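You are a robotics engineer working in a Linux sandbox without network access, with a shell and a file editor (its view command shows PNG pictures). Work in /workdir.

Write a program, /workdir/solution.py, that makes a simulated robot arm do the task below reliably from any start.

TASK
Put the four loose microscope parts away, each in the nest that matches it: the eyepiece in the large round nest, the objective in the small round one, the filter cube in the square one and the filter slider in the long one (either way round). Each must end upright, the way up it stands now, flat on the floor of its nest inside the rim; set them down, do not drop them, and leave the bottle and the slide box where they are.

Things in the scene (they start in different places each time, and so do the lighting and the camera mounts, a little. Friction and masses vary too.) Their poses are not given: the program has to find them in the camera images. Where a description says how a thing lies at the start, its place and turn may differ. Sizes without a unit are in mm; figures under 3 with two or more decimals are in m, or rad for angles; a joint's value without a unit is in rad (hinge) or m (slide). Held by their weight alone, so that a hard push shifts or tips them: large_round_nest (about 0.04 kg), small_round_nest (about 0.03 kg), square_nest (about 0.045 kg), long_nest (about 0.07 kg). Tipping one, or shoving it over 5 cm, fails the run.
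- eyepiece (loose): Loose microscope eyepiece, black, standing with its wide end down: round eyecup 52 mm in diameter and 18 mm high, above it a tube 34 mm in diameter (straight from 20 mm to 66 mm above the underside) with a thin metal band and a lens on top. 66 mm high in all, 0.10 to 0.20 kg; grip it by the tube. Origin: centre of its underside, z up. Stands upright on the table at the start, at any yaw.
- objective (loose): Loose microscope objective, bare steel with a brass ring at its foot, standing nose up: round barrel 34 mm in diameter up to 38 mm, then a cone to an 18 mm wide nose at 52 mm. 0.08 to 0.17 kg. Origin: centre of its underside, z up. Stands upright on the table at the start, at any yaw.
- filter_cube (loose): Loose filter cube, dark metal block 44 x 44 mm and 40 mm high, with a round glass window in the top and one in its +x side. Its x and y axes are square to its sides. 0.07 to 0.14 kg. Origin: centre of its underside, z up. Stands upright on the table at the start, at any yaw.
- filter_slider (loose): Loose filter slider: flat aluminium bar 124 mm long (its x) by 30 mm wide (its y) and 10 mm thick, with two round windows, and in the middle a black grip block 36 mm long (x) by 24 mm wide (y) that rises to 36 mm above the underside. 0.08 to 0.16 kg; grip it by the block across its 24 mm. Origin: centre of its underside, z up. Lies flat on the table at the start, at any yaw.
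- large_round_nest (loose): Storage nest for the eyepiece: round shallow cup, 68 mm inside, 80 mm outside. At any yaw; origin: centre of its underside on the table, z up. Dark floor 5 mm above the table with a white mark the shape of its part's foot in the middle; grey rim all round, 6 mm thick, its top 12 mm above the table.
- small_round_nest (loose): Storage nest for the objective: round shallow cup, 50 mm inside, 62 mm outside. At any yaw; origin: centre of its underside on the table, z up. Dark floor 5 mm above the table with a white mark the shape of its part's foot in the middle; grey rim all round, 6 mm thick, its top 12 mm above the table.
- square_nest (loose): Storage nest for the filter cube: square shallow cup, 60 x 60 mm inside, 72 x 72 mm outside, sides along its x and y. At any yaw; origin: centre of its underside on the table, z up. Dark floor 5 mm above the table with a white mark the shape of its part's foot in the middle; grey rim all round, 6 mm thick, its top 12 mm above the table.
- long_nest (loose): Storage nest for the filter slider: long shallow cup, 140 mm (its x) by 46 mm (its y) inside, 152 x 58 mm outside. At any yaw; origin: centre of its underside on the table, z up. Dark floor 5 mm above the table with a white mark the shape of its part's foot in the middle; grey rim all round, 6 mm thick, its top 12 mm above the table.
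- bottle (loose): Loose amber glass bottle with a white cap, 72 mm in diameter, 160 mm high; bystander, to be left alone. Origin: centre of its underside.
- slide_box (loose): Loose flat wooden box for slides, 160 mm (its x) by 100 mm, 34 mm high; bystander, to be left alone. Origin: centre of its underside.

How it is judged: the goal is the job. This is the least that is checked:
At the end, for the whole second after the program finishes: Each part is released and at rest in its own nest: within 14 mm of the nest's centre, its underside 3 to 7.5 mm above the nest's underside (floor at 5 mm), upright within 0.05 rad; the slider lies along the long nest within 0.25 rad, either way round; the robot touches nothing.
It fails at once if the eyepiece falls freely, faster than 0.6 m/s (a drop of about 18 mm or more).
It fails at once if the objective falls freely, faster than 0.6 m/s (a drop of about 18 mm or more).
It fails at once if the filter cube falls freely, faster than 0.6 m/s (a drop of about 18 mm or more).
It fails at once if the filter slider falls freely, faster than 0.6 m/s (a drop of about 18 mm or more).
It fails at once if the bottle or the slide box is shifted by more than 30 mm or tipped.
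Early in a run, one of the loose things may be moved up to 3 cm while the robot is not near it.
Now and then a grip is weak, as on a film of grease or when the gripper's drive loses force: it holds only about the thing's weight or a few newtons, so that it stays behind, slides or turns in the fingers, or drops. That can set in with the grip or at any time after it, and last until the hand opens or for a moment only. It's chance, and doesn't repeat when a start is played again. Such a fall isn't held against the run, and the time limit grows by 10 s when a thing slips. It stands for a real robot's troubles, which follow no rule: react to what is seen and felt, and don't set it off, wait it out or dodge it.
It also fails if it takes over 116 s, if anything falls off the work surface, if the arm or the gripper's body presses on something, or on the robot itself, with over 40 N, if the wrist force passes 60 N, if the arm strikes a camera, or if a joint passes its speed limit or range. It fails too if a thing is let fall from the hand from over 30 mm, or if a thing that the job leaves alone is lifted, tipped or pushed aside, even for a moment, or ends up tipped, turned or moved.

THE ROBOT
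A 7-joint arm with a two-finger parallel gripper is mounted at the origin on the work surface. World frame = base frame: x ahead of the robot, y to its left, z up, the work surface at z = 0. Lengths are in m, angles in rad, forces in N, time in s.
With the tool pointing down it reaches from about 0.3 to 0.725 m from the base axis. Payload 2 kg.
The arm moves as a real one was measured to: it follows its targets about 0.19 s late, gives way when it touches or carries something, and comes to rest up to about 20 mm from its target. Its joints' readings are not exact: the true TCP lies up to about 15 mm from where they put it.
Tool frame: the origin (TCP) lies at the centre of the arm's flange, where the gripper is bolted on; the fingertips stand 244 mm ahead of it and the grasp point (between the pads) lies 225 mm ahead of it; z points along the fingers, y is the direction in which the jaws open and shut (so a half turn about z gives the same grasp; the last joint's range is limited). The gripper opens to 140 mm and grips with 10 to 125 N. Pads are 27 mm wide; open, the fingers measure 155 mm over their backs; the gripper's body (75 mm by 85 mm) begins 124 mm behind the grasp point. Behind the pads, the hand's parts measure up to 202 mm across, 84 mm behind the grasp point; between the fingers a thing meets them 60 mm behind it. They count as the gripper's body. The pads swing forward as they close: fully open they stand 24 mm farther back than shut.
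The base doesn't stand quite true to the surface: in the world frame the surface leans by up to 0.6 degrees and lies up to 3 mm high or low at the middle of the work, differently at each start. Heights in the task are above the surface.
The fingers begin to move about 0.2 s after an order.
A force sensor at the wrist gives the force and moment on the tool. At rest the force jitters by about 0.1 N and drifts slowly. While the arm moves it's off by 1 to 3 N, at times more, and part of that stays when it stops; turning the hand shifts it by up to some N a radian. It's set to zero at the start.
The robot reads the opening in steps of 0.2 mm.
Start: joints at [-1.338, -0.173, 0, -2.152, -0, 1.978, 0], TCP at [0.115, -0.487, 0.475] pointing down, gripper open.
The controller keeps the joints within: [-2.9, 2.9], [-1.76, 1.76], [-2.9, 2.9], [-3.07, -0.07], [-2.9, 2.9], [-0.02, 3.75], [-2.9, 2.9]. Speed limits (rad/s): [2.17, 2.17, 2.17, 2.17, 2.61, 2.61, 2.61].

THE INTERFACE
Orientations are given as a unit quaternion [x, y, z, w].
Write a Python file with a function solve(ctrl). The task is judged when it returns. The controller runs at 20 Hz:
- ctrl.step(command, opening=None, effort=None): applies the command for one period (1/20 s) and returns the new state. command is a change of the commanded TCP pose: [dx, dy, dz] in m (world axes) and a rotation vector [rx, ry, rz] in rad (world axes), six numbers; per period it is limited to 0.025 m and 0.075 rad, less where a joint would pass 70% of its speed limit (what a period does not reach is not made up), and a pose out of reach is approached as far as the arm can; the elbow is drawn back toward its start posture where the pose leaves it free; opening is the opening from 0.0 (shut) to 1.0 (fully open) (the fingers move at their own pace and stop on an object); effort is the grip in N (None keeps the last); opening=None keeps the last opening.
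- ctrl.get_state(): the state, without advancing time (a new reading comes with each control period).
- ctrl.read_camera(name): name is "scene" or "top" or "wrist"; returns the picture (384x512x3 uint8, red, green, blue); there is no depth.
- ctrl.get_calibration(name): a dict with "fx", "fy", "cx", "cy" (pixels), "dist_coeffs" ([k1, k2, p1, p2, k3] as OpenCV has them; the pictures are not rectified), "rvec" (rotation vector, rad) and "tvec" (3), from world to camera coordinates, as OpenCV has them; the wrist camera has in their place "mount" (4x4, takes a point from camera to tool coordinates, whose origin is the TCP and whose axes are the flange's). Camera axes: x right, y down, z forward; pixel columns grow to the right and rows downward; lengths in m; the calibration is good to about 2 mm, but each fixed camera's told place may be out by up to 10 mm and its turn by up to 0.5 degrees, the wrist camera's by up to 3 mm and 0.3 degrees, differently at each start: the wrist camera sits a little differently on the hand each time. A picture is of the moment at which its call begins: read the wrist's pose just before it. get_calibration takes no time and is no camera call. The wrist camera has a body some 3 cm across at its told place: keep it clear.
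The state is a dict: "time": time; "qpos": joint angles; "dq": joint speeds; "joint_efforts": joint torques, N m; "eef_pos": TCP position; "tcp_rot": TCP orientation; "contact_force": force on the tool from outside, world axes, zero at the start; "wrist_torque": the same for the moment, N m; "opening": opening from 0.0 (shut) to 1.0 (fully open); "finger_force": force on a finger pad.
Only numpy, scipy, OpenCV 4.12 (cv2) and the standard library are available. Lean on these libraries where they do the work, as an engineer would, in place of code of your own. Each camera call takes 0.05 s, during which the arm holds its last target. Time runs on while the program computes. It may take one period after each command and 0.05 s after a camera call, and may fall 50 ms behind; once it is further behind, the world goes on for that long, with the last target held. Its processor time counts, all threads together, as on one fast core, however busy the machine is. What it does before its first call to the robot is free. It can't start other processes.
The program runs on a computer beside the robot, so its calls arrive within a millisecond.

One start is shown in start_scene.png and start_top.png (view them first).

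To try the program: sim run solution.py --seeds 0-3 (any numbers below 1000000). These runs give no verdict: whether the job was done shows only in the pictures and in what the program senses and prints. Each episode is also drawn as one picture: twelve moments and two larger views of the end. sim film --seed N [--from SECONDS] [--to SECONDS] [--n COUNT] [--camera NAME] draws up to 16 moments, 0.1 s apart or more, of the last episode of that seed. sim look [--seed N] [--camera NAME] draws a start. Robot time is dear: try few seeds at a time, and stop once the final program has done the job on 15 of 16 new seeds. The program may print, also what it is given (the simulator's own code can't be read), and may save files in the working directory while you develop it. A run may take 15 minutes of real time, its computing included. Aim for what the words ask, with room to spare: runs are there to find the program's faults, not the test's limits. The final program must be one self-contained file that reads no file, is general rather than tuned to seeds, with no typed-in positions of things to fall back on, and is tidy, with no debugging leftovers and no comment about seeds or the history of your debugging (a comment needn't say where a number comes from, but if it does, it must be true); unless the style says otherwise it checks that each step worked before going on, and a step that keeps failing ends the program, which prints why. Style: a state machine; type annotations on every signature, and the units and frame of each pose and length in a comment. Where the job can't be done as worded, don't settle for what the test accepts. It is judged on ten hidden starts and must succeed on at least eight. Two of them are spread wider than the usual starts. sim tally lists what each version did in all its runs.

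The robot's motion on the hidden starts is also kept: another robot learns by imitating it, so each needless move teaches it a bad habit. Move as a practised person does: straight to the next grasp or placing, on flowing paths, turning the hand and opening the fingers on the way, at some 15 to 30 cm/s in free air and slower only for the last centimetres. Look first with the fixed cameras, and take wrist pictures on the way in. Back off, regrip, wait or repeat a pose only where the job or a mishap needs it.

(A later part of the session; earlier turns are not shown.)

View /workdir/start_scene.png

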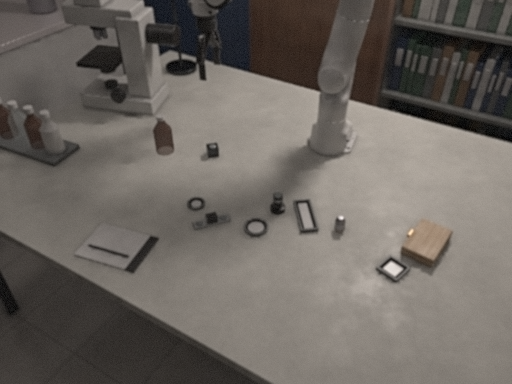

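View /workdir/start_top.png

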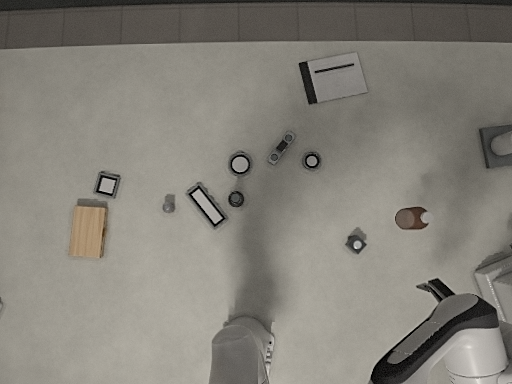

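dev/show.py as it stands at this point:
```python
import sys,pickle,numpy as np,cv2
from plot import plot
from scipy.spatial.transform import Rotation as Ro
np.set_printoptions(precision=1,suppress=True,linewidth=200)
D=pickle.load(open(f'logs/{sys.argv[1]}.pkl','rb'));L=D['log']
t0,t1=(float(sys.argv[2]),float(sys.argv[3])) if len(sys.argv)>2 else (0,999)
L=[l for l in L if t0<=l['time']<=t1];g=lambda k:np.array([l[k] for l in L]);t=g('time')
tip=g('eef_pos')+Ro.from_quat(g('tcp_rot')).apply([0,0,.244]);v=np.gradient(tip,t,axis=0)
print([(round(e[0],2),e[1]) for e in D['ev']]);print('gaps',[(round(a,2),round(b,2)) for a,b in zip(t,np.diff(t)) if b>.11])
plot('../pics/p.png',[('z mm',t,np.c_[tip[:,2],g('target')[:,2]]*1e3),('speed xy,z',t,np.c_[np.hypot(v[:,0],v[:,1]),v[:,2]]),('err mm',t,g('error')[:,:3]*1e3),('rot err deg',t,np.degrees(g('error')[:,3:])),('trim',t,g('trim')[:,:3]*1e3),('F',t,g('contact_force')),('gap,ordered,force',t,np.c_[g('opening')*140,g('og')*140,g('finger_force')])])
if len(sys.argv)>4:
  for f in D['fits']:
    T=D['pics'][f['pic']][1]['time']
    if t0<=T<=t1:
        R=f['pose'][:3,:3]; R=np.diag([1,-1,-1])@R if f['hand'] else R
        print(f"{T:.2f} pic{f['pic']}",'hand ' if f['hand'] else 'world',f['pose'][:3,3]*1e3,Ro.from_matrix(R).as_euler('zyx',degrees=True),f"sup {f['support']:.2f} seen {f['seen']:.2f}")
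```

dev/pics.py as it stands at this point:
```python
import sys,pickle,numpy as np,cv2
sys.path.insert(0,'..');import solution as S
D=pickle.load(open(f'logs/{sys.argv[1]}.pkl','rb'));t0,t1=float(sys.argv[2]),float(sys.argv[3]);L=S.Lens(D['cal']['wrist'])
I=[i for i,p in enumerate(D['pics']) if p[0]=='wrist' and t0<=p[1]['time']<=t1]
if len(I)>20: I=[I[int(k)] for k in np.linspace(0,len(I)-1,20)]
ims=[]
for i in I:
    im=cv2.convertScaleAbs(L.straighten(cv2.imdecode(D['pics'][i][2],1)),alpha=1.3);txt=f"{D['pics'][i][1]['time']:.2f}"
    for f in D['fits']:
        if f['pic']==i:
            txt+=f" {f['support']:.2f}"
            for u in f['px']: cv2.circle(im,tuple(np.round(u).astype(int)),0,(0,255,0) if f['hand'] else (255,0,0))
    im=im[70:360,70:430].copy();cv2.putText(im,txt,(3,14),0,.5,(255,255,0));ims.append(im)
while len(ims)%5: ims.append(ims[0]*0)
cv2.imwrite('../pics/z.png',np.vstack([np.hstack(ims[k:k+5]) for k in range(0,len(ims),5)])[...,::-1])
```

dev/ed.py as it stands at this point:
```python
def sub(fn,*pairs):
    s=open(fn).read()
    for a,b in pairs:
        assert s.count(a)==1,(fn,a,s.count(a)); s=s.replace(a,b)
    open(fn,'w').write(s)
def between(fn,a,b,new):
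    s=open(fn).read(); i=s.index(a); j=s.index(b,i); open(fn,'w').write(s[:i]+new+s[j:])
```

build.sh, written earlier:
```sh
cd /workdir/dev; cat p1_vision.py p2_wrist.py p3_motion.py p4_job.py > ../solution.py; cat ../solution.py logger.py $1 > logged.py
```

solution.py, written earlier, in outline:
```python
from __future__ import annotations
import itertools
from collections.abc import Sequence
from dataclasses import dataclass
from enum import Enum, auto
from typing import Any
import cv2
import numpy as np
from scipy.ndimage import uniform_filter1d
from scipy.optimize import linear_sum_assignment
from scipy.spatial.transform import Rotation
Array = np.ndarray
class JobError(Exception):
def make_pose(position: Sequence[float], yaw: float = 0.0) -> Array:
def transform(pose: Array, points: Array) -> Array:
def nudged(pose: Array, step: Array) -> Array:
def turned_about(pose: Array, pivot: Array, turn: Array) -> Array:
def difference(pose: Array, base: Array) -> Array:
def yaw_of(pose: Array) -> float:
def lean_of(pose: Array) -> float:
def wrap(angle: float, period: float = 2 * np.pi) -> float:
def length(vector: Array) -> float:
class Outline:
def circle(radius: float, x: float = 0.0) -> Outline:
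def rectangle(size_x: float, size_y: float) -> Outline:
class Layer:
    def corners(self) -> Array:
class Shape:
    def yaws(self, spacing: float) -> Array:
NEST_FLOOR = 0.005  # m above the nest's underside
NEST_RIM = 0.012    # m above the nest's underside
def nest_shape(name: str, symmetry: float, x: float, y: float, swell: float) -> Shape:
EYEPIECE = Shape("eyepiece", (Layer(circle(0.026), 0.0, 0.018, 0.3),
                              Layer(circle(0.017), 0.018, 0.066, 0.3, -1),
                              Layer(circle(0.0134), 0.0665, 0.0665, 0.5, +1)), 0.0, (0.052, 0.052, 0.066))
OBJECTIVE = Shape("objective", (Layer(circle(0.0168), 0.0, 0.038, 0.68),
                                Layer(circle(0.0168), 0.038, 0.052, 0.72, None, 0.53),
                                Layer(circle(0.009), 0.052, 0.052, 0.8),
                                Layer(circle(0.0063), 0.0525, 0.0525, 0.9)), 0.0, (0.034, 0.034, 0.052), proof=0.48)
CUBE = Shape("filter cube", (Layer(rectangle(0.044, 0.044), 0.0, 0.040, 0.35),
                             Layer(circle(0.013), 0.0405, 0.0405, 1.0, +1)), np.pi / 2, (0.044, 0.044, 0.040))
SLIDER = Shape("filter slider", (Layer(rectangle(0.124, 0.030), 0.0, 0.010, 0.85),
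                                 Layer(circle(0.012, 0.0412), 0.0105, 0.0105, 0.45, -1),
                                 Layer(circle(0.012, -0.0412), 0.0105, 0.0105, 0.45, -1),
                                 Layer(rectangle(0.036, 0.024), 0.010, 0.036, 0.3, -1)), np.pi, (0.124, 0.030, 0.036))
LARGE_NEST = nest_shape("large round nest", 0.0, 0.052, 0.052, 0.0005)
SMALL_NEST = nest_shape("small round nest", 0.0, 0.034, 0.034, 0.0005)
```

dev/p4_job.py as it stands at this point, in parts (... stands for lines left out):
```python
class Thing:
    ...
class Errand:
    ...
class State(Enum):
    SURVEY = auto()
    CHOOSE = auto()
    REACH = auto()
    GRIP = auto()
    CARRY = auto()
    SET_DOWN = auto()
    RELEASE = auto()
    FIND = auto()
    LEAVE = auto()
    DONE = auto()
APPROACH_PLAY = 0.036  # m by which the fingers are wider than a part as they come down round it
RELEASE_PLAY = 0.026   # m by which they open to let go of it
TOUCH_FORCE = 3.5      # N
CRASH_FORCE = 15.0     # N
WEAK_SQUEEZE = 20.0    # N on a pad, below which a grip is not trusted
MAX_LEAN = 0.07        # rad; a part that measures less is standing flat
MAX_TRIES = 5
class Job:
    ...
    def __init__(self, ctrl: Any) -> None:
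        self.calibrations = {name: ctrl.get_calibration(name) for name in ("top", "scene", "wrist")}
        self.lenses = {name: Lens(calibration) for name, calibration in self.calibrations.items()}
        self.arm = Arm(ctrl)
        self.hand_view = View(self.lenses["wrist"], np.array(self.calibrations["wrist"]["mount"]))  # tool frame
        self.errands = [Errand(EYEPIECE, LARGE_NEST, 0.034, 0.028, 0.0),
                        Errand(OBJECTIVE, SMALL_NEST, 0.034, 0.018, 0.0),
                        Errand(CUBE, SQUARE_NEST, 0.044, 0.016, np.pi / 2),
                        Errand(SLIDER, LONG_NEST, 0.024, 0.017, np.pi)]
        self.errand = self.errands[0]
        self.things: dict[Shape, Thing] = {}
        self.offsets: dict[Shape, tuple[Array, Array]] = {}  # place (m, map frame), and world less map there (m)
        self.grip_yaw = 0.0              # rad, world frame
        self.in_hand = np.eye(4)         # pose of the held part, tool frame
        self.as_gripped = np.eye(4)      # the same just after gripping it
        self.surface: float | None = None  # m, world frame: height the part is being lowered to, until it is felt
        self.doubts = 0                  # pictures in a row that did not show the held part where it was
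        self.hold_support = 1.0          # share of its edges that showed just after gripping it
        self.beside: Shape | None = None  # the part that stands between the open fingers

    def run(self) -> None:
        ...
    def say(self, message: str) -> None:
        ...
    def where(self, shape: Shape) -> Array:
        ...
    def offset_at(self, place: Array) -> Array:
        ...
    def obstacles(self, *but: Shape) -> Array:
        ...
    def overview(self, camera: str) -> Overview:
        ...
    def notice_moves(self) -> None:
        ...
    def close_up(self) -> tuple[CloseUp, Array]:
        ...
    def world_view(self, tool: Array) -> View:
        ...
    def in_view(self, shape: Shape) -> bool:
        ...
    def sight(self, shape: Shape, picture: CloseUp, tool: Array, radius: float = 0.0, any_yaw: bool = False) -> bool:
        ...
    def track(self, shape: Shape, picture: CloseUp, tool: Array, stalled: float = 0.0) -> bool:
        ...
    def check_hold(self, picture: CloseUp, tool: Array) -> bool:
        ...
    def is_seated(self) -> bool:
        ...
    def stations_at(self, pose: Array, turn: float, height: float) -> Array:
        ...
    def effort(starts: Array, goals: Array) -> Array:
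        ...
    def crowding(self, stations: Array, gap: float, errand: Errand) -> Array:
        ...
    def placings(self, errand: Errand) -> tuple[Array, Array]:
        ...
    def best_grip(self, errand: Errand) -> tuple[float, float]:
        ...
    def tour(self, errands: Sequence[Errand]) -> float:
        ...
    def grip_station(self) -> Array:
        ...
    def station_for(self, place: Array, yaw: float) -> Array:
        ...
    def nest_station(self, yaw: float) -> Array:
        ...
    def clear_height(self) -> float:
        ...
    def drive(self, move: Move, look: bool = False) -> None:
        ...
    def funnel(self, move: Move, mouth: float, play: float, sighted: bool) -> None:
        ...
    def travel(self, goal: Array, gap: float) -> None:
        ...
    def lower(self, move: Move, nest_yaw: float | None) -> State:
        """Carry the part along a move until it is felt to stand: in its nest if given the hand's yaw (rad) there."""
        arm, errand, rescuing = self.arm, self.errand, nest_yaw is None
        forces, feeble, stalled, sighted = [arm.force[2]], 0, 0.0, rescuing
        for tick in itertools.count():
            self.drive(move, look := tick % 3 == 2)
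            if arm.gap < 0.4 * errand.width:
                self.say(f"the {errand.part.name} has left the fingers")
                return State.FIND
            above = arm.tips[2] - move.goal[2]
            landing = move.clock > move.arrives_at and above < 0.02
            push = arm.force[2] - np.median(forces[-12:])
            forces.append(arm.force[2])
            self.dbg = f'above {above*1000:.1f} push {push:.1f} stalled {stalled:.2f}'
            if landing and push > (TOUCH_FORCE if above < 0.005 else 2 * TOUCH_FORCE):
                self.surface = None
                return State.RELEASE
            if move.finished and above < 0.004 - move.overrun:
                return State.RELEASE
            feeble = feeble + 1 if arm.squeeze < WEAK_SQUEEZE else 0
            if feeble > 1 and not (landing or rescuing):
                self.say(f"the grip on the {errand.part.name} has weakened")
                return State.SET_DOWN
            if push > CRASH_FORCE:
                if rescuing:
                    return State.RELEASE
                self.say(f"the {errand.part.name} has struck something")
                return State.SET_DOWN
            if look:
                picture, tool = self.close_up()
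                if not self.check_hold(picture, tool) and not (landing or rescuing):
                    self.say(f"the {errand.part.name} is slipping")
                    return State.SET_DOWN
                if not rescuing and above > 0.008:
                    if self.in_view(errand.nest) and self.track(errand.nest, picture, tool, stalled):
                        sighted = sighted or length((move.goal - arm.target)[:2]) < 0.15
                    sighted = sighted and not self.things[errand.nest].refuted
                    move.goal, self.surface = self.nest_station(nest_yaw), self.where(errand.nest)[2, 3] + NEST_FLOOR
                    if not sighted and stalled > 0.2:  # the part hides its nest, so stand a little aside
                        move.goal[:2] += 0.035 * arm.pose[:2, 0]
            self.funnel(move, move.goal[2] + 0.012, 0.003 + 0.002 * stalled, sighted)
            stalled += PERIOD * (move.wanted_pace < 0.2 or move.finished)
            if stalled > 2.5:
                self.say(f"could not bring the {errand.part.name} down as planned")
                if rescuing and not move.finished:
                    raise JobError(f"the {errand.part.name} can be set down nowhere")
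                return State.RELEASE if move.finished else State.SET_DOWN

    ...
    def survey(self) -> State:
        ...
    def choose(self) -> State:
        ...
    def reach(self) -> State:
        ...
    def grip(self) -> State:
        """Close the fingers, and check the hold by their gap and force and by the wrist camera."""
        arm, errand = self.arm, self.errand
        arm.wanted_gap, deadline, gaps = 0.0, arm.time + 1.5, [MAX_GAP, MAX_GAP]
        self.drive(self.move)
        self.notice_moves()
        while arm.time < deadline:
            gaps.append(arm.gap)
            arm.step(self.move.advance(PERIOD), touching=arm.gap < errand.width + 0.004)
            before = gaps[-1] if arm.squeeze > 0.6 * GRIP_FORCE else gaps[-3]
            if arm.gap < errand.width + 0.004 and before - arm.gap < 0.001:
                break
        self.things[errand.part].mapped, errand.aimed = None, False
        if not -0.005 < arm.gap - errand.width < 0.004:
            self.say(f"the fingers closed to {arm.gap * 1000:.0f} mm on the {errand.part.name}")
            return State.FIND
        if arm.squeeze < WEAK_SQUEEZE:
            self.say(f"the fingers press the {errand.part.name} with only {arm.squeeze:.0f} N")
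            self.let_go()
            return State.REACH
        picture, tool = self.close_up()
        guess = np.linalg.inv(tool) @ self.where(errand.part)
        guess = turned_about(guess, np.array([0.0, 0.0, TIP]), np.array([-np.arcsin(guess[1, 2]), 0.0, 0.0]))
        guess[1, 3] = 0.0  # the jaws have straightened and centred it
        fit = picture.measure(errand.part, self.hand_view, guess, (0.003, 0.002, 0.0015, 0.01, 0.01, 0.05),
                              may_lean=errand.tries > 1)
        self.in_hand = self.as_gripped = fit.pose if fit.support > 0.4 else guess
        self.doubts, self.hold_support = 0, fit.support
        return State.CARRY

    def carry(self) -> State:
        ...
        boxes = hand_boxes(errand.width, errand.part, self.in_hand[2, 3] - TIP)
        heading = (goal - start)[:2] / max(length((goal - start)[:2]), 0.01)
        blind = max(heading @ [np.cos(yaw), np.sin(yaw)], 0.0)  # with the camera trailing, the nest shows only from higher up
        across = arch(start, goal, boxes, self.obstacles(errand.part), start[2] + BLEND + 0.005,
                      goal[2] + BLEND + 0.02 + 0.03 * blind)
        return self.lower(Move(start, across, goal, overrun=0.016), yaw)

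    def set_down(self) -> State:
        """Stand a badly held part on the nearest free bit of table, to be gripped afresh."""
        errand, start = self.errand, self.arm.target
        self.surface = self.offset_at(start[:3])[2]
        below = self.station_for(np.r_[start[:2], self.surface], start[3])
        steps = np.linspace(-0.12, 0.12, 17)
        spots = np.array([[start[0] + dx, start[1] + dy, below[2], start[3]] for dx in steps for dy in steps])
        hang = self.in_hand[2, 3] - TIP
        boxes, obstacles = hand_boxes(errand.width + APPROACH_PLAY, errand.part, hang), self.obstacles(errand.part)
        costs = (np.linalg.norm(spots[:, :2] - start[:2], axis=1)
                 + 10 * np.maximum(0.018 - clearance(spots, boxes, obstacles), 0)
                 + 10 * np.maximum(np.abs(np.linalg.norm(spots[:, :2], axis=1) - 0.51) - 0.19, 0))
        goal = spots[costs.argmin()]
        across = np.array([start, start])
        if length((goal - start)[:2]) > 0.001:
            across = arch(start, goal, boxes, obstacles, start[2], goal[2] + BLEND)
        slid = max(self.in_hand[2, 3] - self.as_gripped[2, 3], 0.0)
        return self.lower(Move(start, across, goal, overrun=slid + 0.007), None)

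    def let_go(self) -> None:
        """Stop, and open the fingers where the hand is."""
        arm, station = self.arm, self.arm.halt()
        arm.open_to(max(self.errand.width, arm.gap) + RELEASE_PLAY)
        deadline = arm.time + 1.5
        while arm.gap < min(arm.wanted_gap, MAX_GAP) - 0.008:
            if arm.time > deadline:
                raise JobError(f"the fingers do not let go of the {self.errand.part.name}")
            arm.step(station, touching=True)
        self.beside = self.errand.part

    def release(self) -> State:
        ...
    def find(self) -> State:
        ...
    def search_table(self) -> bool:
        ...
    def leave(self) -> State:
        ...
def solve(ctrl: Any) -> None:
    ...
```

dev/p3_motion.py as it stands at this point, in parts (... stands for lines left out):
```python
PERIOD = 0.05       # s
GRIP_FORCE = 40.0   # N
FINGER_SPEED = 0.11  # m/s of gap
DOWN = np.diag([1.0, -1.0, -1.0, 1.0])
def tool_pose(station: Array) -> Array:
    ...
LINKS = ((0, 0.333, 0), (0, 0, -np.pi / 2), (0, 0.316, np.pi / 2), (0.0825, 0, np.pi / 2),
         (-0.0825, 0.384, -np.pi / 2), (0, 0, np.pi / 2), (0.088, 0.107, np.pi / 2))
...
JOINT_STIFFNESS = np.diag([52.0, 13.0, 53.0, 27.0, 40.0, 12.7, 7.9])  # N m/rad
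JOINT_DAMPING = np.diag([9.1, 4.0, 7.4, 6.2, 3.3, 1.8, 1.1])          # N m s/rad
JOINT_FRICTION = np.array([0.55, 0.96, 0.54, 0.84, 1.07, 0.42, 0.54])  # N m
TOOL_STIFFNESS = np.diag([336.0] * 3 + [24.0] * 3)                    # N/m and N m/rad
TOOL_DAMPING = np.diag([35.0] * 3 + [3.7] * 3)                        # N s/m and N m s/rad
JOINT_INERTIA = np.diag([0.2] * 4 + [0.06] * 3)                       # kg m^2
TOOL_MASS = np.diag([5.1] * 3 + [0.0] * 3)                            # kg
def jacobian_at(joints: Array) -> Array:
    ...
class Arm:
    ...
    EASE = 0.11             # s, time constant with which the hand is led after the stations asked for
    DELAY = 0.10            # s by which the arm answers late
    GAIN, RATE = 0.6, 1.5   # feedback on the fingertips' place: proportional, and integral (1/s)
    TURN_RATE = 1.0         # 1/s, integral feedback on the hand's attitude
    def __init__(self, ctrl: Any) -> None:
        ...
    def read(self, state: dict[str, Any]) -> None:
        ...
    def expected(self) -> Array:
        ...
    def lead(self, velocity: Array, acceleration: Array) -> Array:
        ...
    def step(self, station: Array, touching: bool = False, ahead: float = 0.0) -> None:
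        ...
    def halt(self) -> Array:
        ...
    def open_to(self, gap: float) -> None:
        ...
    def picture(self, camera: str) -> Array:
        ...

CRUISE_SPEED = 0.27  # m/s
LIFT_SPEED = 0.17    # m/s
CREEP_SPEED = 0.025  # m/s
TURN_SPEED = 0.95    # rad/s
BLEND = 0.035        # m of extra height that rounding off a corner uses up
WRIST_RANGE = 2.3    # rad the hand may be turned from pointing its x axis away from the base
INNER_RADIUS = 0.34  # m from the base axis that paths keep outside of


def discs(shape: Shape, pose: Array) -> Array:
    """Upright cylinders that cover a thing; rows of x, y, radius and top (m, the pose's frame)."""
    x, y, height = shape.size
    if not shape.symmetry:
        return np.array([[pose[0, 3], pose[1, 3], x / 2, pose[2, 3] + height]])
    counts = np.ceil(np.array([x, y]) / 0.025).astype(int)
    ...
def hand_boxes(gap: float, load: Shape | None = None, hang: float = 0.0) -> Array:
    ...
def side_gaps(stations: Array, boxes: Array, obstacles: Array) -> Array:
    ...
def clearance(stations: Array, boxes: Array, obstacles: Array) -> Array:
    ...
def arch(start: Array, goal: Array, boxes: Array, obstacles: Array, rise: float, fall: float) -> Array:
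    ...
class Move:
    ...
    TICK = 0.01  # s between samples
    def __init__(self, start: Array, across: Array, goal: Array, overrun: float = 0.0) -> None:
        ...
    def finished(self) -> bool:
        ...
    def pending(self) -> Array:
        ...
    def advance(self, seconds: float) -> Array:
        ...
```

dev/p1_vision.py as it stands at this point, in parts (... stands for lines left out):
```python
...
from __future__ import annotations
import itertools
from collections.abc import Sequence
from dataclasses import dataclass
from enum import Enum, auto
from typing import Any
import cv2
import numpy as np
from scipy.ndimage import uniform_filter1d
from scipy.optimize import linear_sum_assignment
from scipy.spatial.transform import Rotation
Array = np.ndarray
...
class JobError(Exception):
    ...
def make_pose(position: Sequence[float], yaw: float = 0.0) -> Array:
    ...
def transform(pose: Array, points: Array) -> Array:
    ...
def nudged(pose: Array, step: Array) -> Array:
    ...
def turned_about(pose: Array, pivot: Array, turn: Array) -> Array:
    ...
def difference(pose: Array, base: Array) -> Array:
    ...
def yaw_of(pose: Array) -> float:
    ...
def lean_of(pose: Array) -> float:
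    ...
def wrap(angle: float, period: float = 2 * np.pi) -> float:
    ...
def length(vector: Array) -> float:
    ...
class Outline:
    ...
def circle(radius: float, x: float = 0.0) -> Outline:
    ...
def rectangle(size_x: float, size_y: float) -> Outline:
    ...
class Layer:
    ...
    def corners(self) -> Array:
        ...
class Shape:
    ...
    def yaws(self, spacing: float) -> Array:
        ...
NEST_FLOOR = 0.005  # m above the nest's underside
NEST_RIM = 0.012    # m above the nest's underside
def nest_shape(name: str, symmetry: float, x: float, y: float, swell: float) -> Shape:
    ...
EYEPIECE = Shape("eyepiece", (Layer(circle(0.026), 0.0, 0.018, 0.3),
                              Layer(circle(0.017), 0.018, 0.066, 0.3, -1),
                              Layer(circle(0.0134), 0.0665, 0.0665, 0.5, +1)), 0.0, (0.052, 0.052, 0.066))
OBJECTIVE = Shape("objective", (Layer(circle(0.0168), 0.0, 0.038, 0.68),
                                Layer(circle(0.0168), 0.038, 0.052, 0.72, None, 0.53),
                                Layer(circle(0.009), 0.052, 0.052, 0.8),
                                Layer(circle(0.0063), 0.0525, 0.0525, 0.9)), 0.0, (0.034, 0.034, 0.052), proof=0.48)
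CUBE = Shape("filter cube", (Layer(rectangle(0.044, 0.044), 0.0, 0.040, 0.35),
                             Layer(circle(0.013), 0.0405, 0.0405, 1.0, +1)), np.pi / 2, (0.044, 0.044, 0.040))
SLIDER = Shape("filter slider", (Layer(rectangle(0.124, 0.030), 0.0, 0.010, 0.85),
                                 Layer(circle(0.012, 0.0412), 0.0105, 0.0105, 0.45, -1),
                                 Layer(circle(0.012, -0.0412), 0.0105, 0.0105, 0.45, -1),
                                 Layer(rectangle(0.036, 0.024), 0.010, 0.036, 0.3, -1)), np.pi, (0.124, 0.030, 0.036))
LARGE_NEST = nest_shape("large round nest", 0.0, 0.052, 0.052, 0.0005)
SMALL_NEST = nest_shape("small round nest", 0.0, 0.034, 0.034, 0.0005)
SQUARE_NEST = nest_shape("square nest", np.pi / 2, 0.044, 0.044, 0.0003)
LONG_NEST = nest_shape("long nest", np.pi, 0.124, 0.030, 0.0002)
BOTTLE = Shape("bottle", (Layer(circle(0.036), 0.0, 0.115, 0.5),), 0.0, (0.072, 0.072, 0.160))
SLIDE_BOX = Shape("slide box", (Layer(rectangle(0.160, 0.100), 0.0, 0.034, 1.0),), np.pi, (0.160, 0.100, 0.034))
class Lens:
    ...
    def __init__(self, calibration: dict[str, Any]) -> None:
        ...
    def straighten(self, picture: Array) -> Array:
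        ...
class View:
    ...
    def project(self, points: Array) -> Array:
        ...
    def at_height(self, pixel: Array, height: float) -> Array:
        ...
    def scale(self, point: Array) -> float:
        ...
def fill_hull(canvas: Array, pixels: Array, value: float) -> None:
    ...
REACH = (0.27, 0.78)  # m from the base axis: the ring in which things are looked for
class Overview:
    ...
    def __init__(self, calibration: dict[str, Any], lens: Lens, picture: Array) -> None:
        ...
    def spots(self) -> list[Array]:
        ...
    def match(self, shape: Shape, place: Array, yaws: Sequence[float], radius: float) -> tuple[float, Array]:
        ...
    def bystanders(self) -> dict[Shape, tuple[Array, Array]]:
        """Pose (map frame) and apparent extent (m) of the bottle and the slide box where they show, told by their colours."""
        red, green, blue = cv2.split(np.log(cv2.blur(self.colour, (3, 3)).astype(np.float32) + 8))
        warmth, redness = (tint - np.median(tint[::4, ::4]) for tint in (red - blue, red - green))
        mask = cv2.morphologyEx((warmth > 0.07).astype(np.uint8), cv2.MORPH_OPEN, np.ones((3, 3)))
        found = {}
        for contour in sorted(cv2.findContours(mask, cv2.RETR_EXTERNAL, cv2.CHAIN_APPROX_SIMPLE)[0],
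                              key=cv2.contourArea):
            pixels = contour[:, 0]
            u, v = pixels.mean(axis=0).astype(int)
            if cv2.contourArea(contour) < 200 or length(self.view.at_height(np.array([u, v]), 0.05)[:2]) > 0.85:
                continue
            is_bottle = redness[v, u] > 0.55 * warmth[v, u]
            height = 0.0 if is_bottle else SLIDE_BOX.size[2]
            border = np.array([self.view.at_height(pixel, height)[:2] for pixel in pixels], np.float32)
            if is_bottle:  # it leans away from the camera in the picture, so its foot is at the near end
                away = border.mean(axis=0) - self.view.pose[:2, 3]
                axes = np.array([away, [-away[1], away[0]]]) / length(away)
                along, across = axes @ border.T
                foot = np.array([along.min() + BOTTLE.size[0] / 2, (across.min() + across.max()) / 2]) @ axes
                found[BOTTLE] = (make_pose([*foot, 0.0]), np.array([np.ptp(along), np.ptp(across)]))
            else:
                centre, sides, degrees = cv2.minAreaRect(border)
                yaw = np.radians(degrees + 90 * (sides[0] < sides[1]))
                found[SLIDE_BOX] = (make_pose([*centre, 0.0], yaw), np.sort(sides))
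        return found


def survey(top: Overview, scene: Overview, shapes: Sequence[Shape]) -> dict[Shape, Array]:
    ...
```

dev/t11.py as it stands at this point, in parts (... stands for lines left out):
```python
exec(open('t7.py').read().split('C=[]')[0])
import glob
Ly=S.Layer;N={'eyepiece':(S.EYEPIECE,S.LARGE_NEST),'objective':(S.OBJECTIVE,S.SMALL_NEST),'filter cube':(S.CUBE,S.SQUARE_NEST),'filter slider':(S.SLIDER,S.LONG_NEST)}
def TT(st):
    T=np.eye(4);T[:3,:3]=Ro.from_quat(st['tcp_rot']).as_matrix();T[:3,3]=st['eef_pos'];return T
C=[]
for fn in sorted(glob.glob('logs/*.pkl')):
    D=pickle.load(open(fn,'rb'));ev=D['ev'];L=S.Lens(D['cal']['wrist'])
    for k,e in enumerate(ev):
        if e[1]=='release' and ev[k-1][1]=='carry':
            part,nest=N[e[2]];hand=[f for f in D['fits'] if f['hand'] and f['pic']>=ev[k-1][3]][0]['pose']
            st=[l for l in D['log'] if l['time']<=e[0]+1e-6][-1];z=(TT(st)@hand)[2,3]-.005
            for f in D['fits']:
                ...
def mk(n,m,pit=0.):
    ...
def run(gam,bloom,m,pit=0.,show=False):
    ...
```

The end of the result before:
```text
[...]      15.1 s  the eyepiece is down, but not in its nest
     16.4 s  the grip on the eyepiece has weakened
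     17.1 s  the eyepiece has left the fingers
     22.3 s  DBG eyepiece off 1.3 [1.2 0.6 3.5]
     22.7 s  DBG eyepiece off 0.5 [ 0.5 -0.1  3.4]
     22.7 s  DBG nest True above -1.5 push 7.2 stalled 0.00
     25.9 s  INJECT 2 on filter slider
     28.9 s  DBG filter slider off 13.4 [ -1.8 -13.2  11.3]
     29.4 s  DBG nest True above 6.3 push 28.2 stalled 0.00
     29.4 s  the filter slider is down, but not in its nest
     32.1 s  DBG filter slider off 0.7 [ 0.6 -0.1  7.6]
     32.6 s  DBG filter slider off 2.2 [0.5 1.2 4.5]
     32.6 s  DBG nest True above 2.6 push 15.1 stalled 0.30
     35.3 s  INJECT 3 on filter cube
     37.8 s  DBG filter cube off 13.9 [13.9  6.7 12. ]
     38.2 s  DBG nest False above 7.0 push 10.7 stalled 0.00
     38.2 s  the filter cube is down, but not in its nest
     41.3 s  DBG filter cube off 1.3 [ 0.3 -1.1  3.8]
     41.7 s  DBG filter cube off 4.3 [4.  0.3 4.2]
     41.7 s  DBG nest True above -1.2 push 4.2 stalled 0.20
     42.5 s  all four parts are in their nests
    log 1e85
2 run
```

```bash
cd /workdir/dev; python3 show.py 1e85 14.5 23 | head -1;  python3 pics.py 1e85 15 20; cd ..; python3 -c "
import cv2,glob,numpy as np,os
f=lambda s:max(glob.glob(f'pics/film_*_{s}.png'),key=os.path.getmtime)
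cv2.imwrite('pics/a.png',np.vstack([cv2.imread(f(s))[675:] for s in (18,20)]))"
```

View /workdir/pics/z.png

View /workdir/pics/p.png

View /workdir/pics/a.png

```text
[(0.0, 'survey'), (0.62, 'choose'), (0.62, 'reach'), (3.02, 'grip'), (3.67, 'carry'), (5.92, 'release'), (6.38, 'choose'), (6.38, 'reach'), (6.62, 'grip'), (7.33, 'carry'), (9.07, 'release'), (9.53, 'choose'), (9.53, 'reach'), (12.03, 'grip'), (12.68, 'carry'), (14.62, 'release'), (15.07, 'choose'), (15.07, 'reach'), (15.53, 'grip'), (16.18, 'carry'), (16.43, 'set_down'), (17.07, 'find'), (18.43, 'choose'), (18.43, 'reach'), (19.73, 'grip'), (20.38, 'carry'), (22.27, 'release'), (22.73, 'choose'), (22.73, 'reach'), (25.23, 'grip'), (25.88, 'carry'), (28.93, 'release'), (29.38, 'choose'), (29.38, 'reach'), (29.62, 'grip'), (30.27, 'carry'), (32.12, 'release'), (32.58, 'choose'), (32.58, 'reach'), (34.67, 'grip'), (35.33, 'carry'), (37.77, 'release'), (38.23, 'choose'), (38.23, 'reach'), (38.58, 'grip'), (39.23, 'carry'), (41.27, 'release'), (41.73, 'choose'), (41.73, 'leave')]
```

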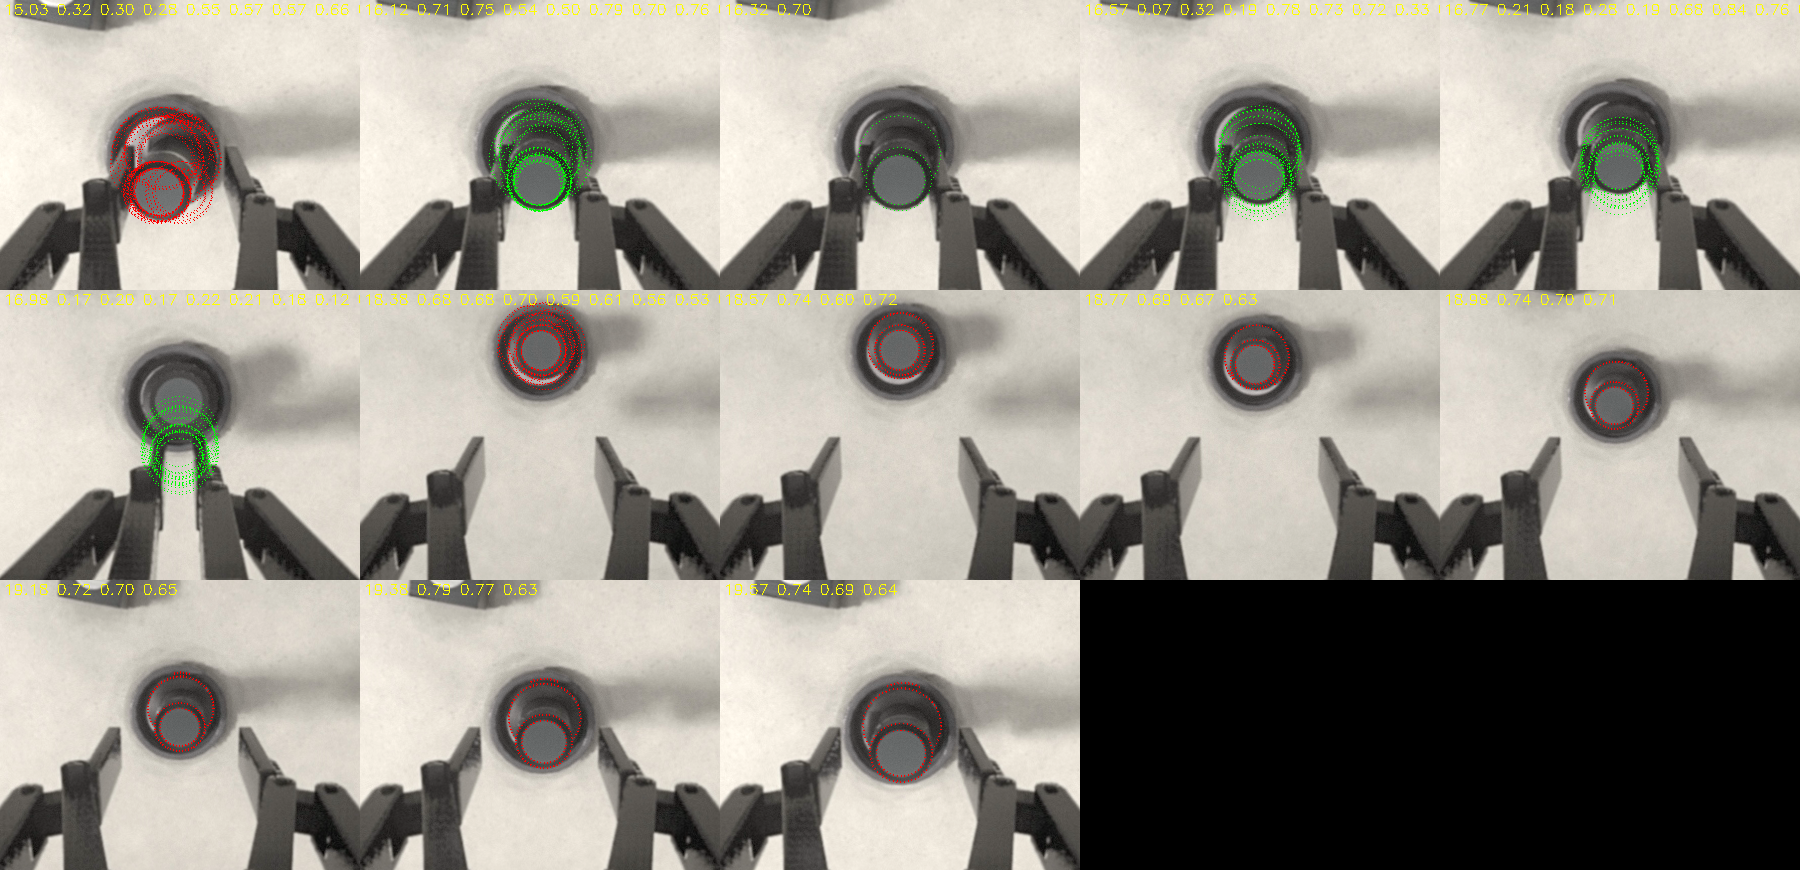

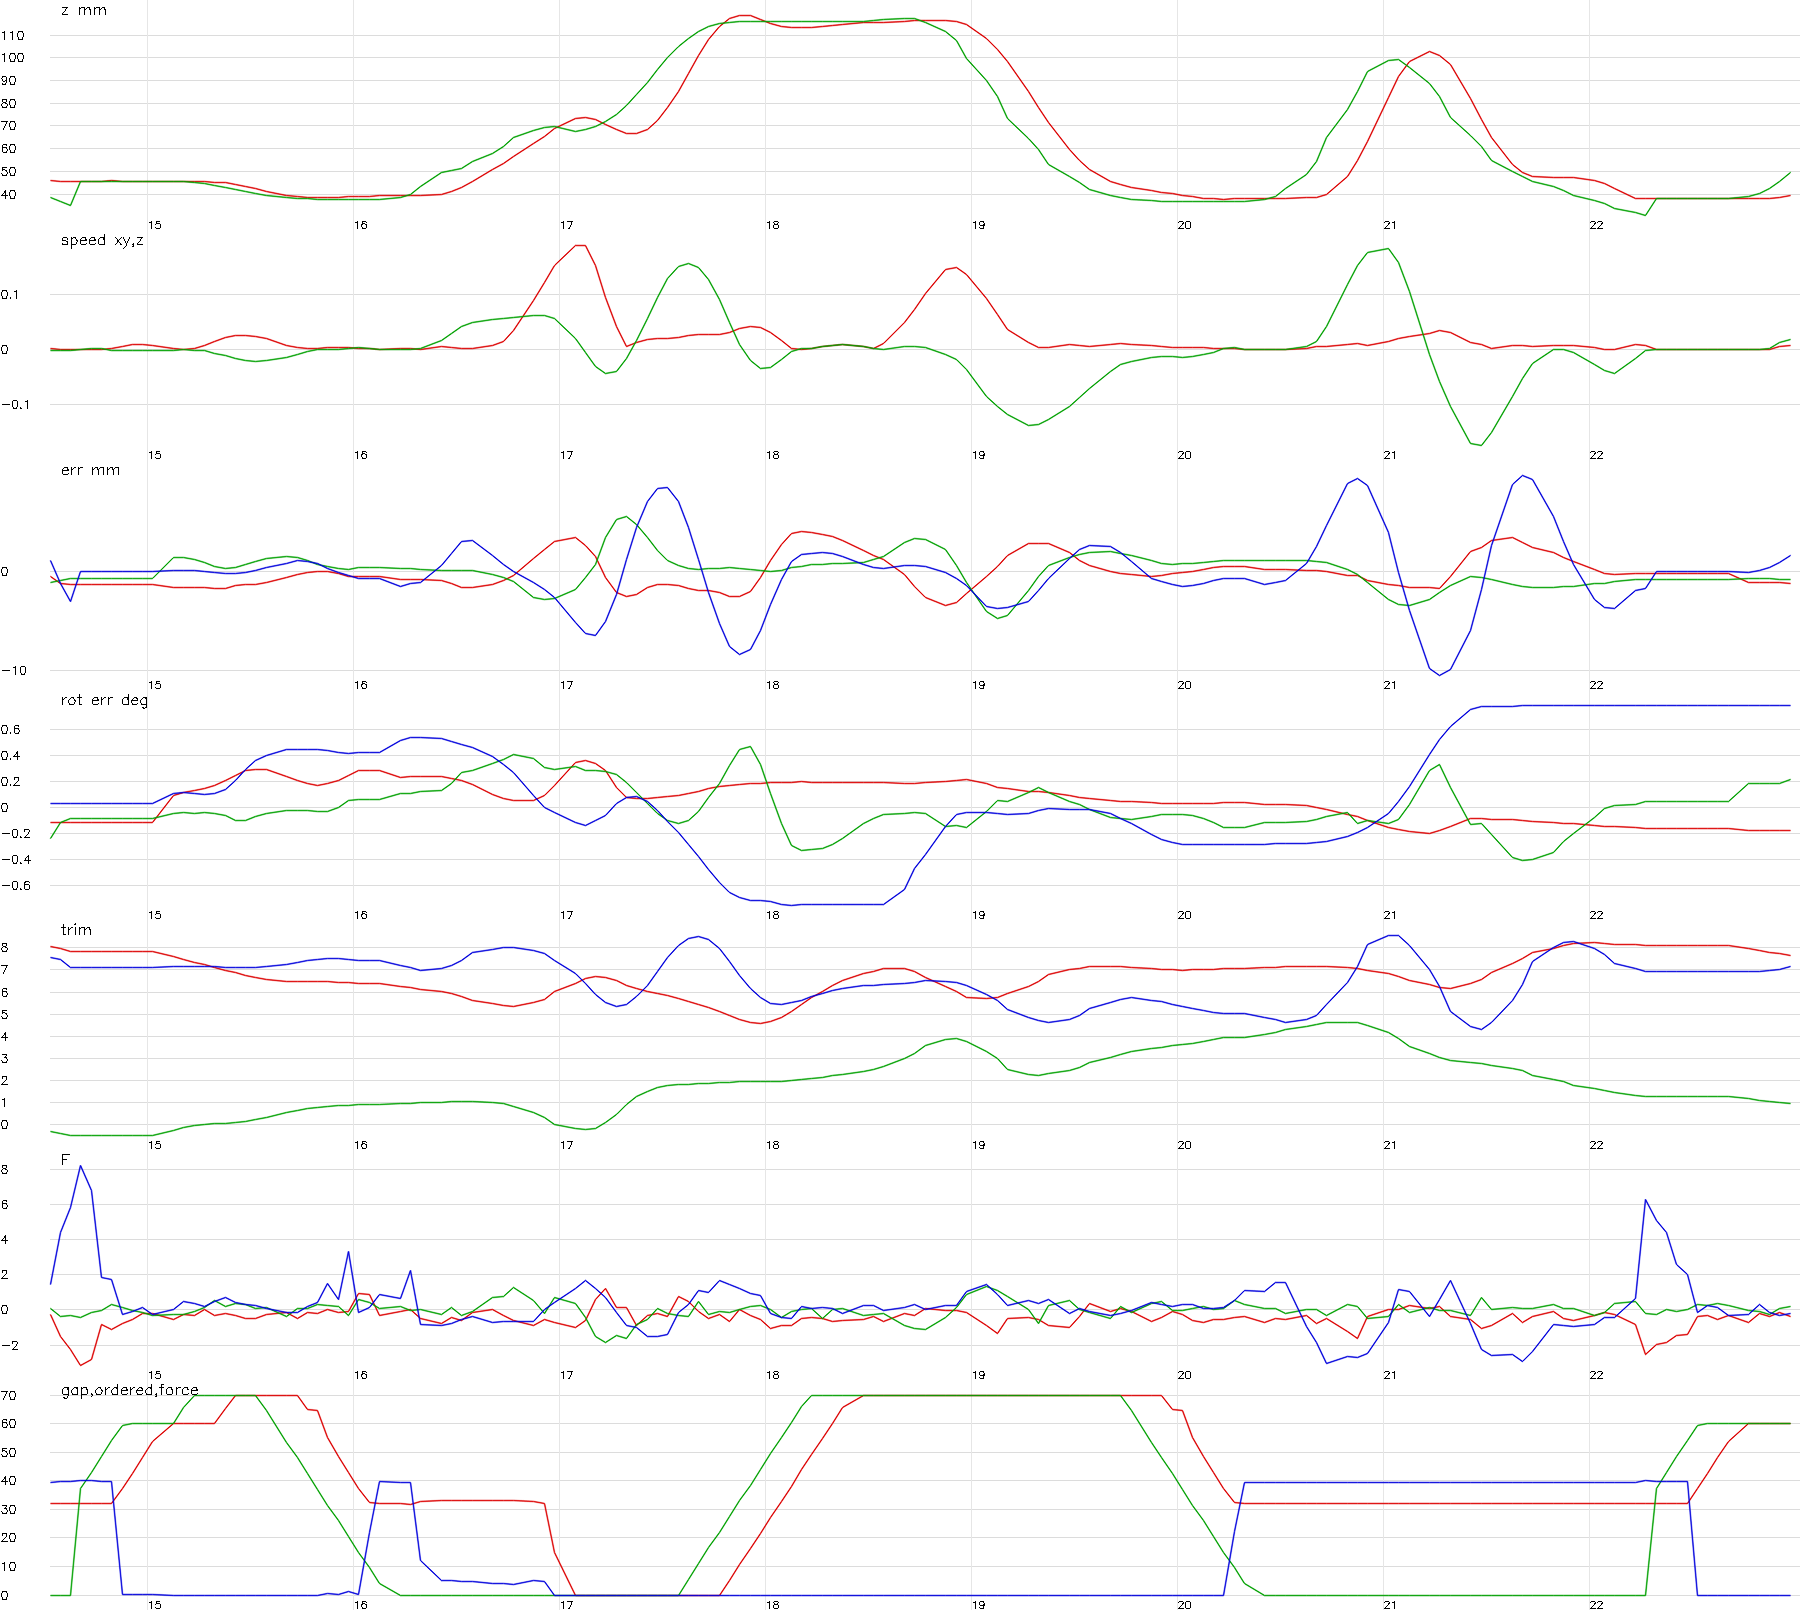

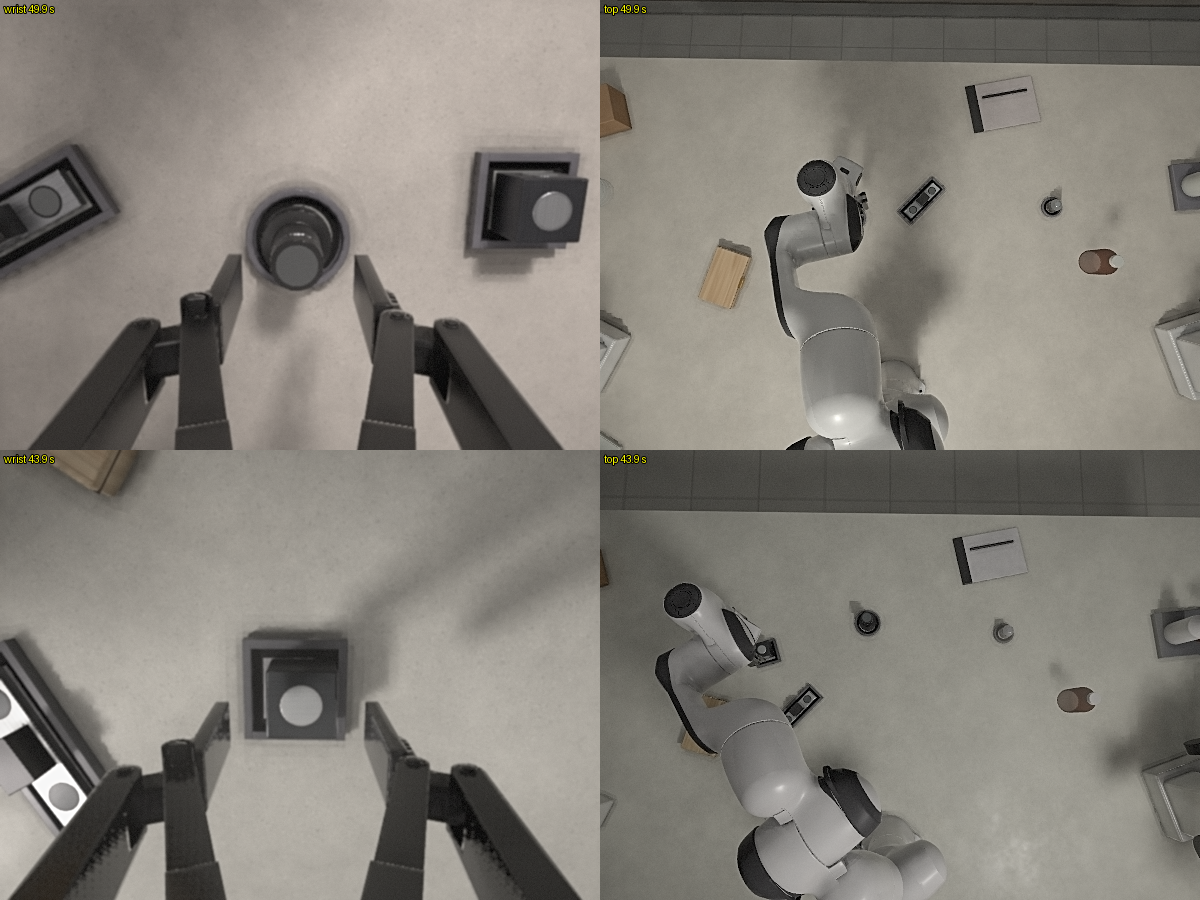

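```bash
cd /workdir/dev; python3 - <<'E'
from ed import *
between('p4_job.py',"    def set_down(","    def let_go(",'''    def set_down(self) -> State:
        """Stand a badly held part on the table to be gripped afresh: where it was, or on the nearest free spot."""
        errand, start = self.errand, self.arm.target
        if length(self.arm.tips[:2] - self.gripped_at[:2]) < 0.012:
            self.surface = (tool_pose(self.gripped_at) @ self.as_gripped)[2, 3]
            goal = self.gripped_at + [0, 0, self.in_hand[2, 3] - self.as_gripped[2, 3], 0]
            across = np.array([start, np.r_[goal[:2], start[2], goal[3]]])
        else:
            self.surface = self.offset_at(start[:3])[2]
            height = self.station_for(np.r_[start[:2], self.surface], start[3])[2]
            steps = np.linspace(-0.12, 0.12, 17)
            spots = np.array([[start[0] + dx, start[1] + dy, height, start[3]] for dx in steps for dy in steps])
            boxes = hand_boxes(errand.width + APPROACH_PLAY, errand.part, self.in_hand[2, 3] - TIP)
            obstacles, radii = self.obstacles(errand.part), np.linalg.norm(spots[:, :2], axis=1)
            faults = (np.maximum(0.018 - clearance(spots, boxes, obstacles), 0)
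                      + np.abs(radii - np.clip(radii, INNER_RADIUS, OUTER_RADIUS)))
            goal = spots[np.argmin(np.linalg.norm(spots[:, :2] - start[:2], axis=1) + 10 * faults)]
            across = arch(start, goal, boxes, obstacles, start[2], min(start[2], goal[2] + BLEND))
        slid = max(self.in_hand[2, 3] - self.as_gripped[2, 3], 0.0)
        return self.lower(Move(start, across, goal, overrun=slid + 0.007), None)

''')
sub('p3_motion.py',("INNER_RADIUS = 0.34  # m from the base axis that paths keep outside of\n","INNER_RADIUS = 0.34  # m from the base axis that paths keep outside of\nOUTER_RADIUS = 0.70  # m from the base axis beyond which nothing is put down by choice\n"))
sub('p4_job.py',("        self.doubts, self.hold_support = 0, fit.support\n","        self.gripped_at, self.doubts, self.hold_support = arm.target, 0, fit.support\n"),
("        self.in_hand = np.eye(4) ","        self.gripped_at = np.zeros(4)    # station at which the part was gripped\n        self.in_hand = np.eye(4) "),
("            if feeble > 1 and not (landing or rescuing):","            committed = rescuing or landing or sighted and move.clock > move.arrives_at - 0.2  # no spot is nearer\n            if feeble > 1 and not committed:"),
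("tool) and not (landing or rescuing):","tool) and not committed:"))
between('p1_vision.py',"        red, green, blue =","        found = {}",'''        red, _, blue = cv2.split(np.log(cv2.blur(self.colour, (3, 3)).astype(np.float32) + 8))
        warmth = red - blue - np.median((red - blue)[::4, ::4])
        mask = cv2.morphologyEx((warmth > 0.07).astype(np.uint8), cv2.MORPH_OPEN, np.ones((3, 3)))
''')
between('p1_vision.py',"            u, v = pixels.mean","                away =",'''            middle = self.view.at_height(pixels.mean(axis=0), 0.05)
            if cv2.contourArea(contour) < 200 or length(middle[:2]) > 0.85 or middle[0] < 0:
                continue
            is_bottle = min(cv2.minAreaRect(pixels)[1]) < 0.096 * self.view.scale(middle)
            height = 0.0 if is_bottle else SLIDE_BOX.size[2]
            border = np.array([self.view.at_height(pixel, height)[:2] for pixel in pixels], np.float32)
            if is_bottle:  # it leans away from the camera in the picture, so its foot is at the near end
''')
E
sh build.sh; cat > t13.py <<'E'
import sys,glob,pickle,numpy as np,cv2
sys.path.insert(0,'..');import solution as S
np.set_printoptions(precision=2,suppress=True,linewidth=220)
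shapes=[S.EYEPIECE,S.OBJECTIVE,S.CUBE,S.SLIDER,S.LARGE_NEST,S.SMALL_NEST,S.SQUARE_NEST,S.LONG_NEST]
ol=S.linear_sum_assignment
def l(sc,**k):
    global SC;SC=sc;return ol(sc,**k)
S.linear_sum_assignment=l
for f in sorted(glob.glob('logs/*.pkl')):
    D=pickle.load(open(f,'rb'));o={n:S.Overview(D['cal'][n],S.Lens(D['cal'][n]),cv2.imdecode(p,1)) for n,st,p in D['pics'][1:3]}
    r=S.survey(o['top'],o['scene'],shapes);a,b=ol(SC,maximize=True);rest=SC.copy();rest[:,b]=0;p=r[S.OBJECTIVE][:3,3];sp=o['top'].spots()
    bt,bs=o['top'].bystanders(),o['scene'].bystanders()
    print(f[5:9],'obj',SC[1,b[1]].round(2),'top',round(o['top'].match(S.OBJECTIVE,p,[0],.02)[0],2),'free rival',rest[1].max().round(2),'rank',np.argmin([S.length(s-p) for s in sp]),len(sp),'others',np.delete(SC[a,b],1).min().round(2),rest.max().round(2),[(k.name[:3],v[0][:2,3],v[1],(bs[k][0]-v[0])[:2,3] if k in bs else None) for k,v in sorted(bt.items(),key=lambda x:x[0].name)])
E
python3 t13.py | sed 's/array//g'
```

```text
097e obj 0.84 top 0.8 free rival 0.58 rank 14 15 others 0.88 0.61 [('bot', ([ 0.42, -0.55]), ([0.11, 0.08]), ([-0.  ,  0.02])), ('sli', ([0.34, 0.48]), ([0.13, 0.18]), ([0.01, 0.01]))]
0a6f obj 0.8 top 0.71 free rival 0.53 rank 13 18 others 0.86 0.62 [('bot', ([ 0.4 , -0.52]), ([0.1 , 0.08]), ([-0.03, -0.04])), ('sli', ([0.39, 0.5 ]), ([0.13, 0.17]), ([ 0., -0.]))]
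1763 obj 0.75 top 0.7 free rival 0.55 rank 12 19 others 0.78 0.65 [('bot', ([ 0.33, -0.47]), ([0.1 , 0.07]), ([-0.01,  0.01])), ('sli', ([0.35, 0.52]), ([0.13, 0.17]), ([0.01, 0.01]))]
1910 obj 0.84 top 0.81 free rival 0.57 rank 16 18 others 0.9 0.69 [('bot', ([ 0.37, -0.51]), ([0.11, 0.08]), ([ 0.02, -0.01])), ('sli', ([0.33, 0.49]), ([0.13, 0.18]), ([ 0.03, -0.  ]))]
1e85 obj 0.74 top 0.57 free rival 0.58 rank 14 19 others 0.67 0.59 [('bot', ([ 0.4 , -0.57]), ([0.1 , 0.07]), ([-0.01,  0.01])), ('sli', ([0.33, 0.51]), ([0.13, 0.17]), ([0.03, 0.01]))]
4bf7 obj 0.81 top 0.81 free rival 0.65 rank 14 17 others 0.87 0.7 [('bot', ([ 0.41, -0.53]), ([0.1 , 0.08]), ([ 0., -0.])), ('sli', ([0.4 , 0.52]), ([0.12, 0.17]), ([0.02, 0.  ]))]
4e53 obj 0.86 top 0.8 free rival 0.63 rank 12 17 others 0.87 0.63 [('bot', ([ 0.36, -0.53]), ([0.11, 0.08]), ([0.  , 0.01])), ('sli', ([0.33, 0.5 ]), ([0.12, 0.18]), ([0.03, 0.02]))]
5381 obj 0.66 top 0.68 free rival 0.54 rank 13 17 others 0.91 0.6 [('bot', ([ 0.34, -0.5 ]), ([0.1 , 0.08]), ([-0.02,  0.01])), ('sli', ([0.39, 0.47]), ([0.13, 0.18]), ([0.  , 0.02]))]
53b4 obj 0.78 top 0.69 free rival 0.55 rank 11 18 others 0.85 0.6 [('bot', ([ 0.37, -0.53]), ([0.1 , 0.07]), ([-0., -0.])), ('sli', ([0.38, 0.54]), ([0.13, 0.17]), ([0.03, 0.01]))]
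66eb obj 0.76 top 0.68 free rival 0.51 rank 13 21 others 0.85 0.71 [('bot', ([ 0.37, -0.48]), ([0.09, 0.08]), ([0.01, 0.03])), ('sli', ([0.34, 0.49]), ([0.13, 0.17]), ([0.03, 0.03]))]
6711 obj 0.9 top 0.88 free rival 0.63 rank 15 18 others 0.85 0.63 [('bot', ([ 0.4 , -0.55]), ([0.11, 0.08]), ([-0.04, -0.05])), ('sli', ([0.38, 0.48]), ([0.12, 0.17]), ([0., 0.]))]
6b1b obj 0.79 top 0.73 free rival 0.52 rank 15 17 others 0.82 0.64 [('bot', ([ 0.43, -0.51]), ([0.1 , 0.08]), ([-0.02, -0.  ])), ('sli', ([0.4, 0.5]), ([0.13, 0.17]), ([0.01, 0.  ]))]
6c22 obj 0.82 top 0.77 free rival 0.61 rank 11 18 others 0.85 0.71 [('bot', ([ 0.37, -0.55]), ([0.07, 0.07]), ([-0.02,  0.03])), ('sli', ([0.28, 0.61]), ([0.13, 0.18]), ([0.02, 0.  ]))]
7805 obj 0.77 top 0.7 free rival 0.57 rank 15 20 others 0.91 0.6 [('bot', ([ 0.41, -0.53]), ([0.1 , 0.07]), ([-0.05, -0.04])), ('sli', ([0.35, 0.51]), ([0.13, 0.18]), ([-0., -0.]))]
86e6 obj 0.81 top 0.79 free rival 0.56 rank 13 19 others 0.9 0.62 [('bot', ([ 0.37, -0.57]), ([0.1 , 0.07]), ([0., 0.])), ('sli', ([0.3 , 0.53]), ([0.13, 0.17]), ([0.03, 0.01]))]
a4ec obj 0.81 top 0.75 free rival 0.63 rank 14 19 others 0.9 0.79 [('bot', ([ 0.34, -0.52]), ([0.1 , 0.08]), ([-0.  ,  0.01])), ('sli', ([0.38, 0.5 ]), ([0.13, 0.18]), ([0.02, 0.01]))]
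ac5f obj 0.73 top 0.66 free rival 0.56 rank 12 16 others 0.86 0.75 [('bot', ([ 0.32, -0.51]), ([0.11, 0.08]), ([-0.  , -0.02])), ('sli', ([0.37, 0.46]), ([0.13, 0.17]), ([ 0.02, -0.  ]))]
d396 obj 0.78 top 0.75 free rival 0.67 rank 13 19 others 0.84 0.68 [('bot', ([ 0.33, -0.47]), ([0.1 , 0.07]), ([-0.  , -0.01])), ('sli', ([0.35, 0.5 ]), ([0.13, 0.17]), ([0.03, 0.  ]))]
d894 obj 0.81 top 0.77 free rival 0.59 rank 15 16 others 0.9 0.6 [('bot', ([ 0.38, -0.54]), ([0.1 , 0.07]), ([ 0.01, -0.01])), ('sli', ([0.31, 0.49]), ([0.13, 0.17]), ([ 0.03, -0.  ]))]
e19f obj 0.79 top 0.71 free rival 0.64 rank 14 19 others 0.9 0.77 [('bot', ([ 0.38, -0.57]), ([0.11, 0.08]), ([-0.  ,  0.01])), ('sli', ([0.3, 0.5]), ([0.13, 0.18]), ([0.03, 0.02]))]
```

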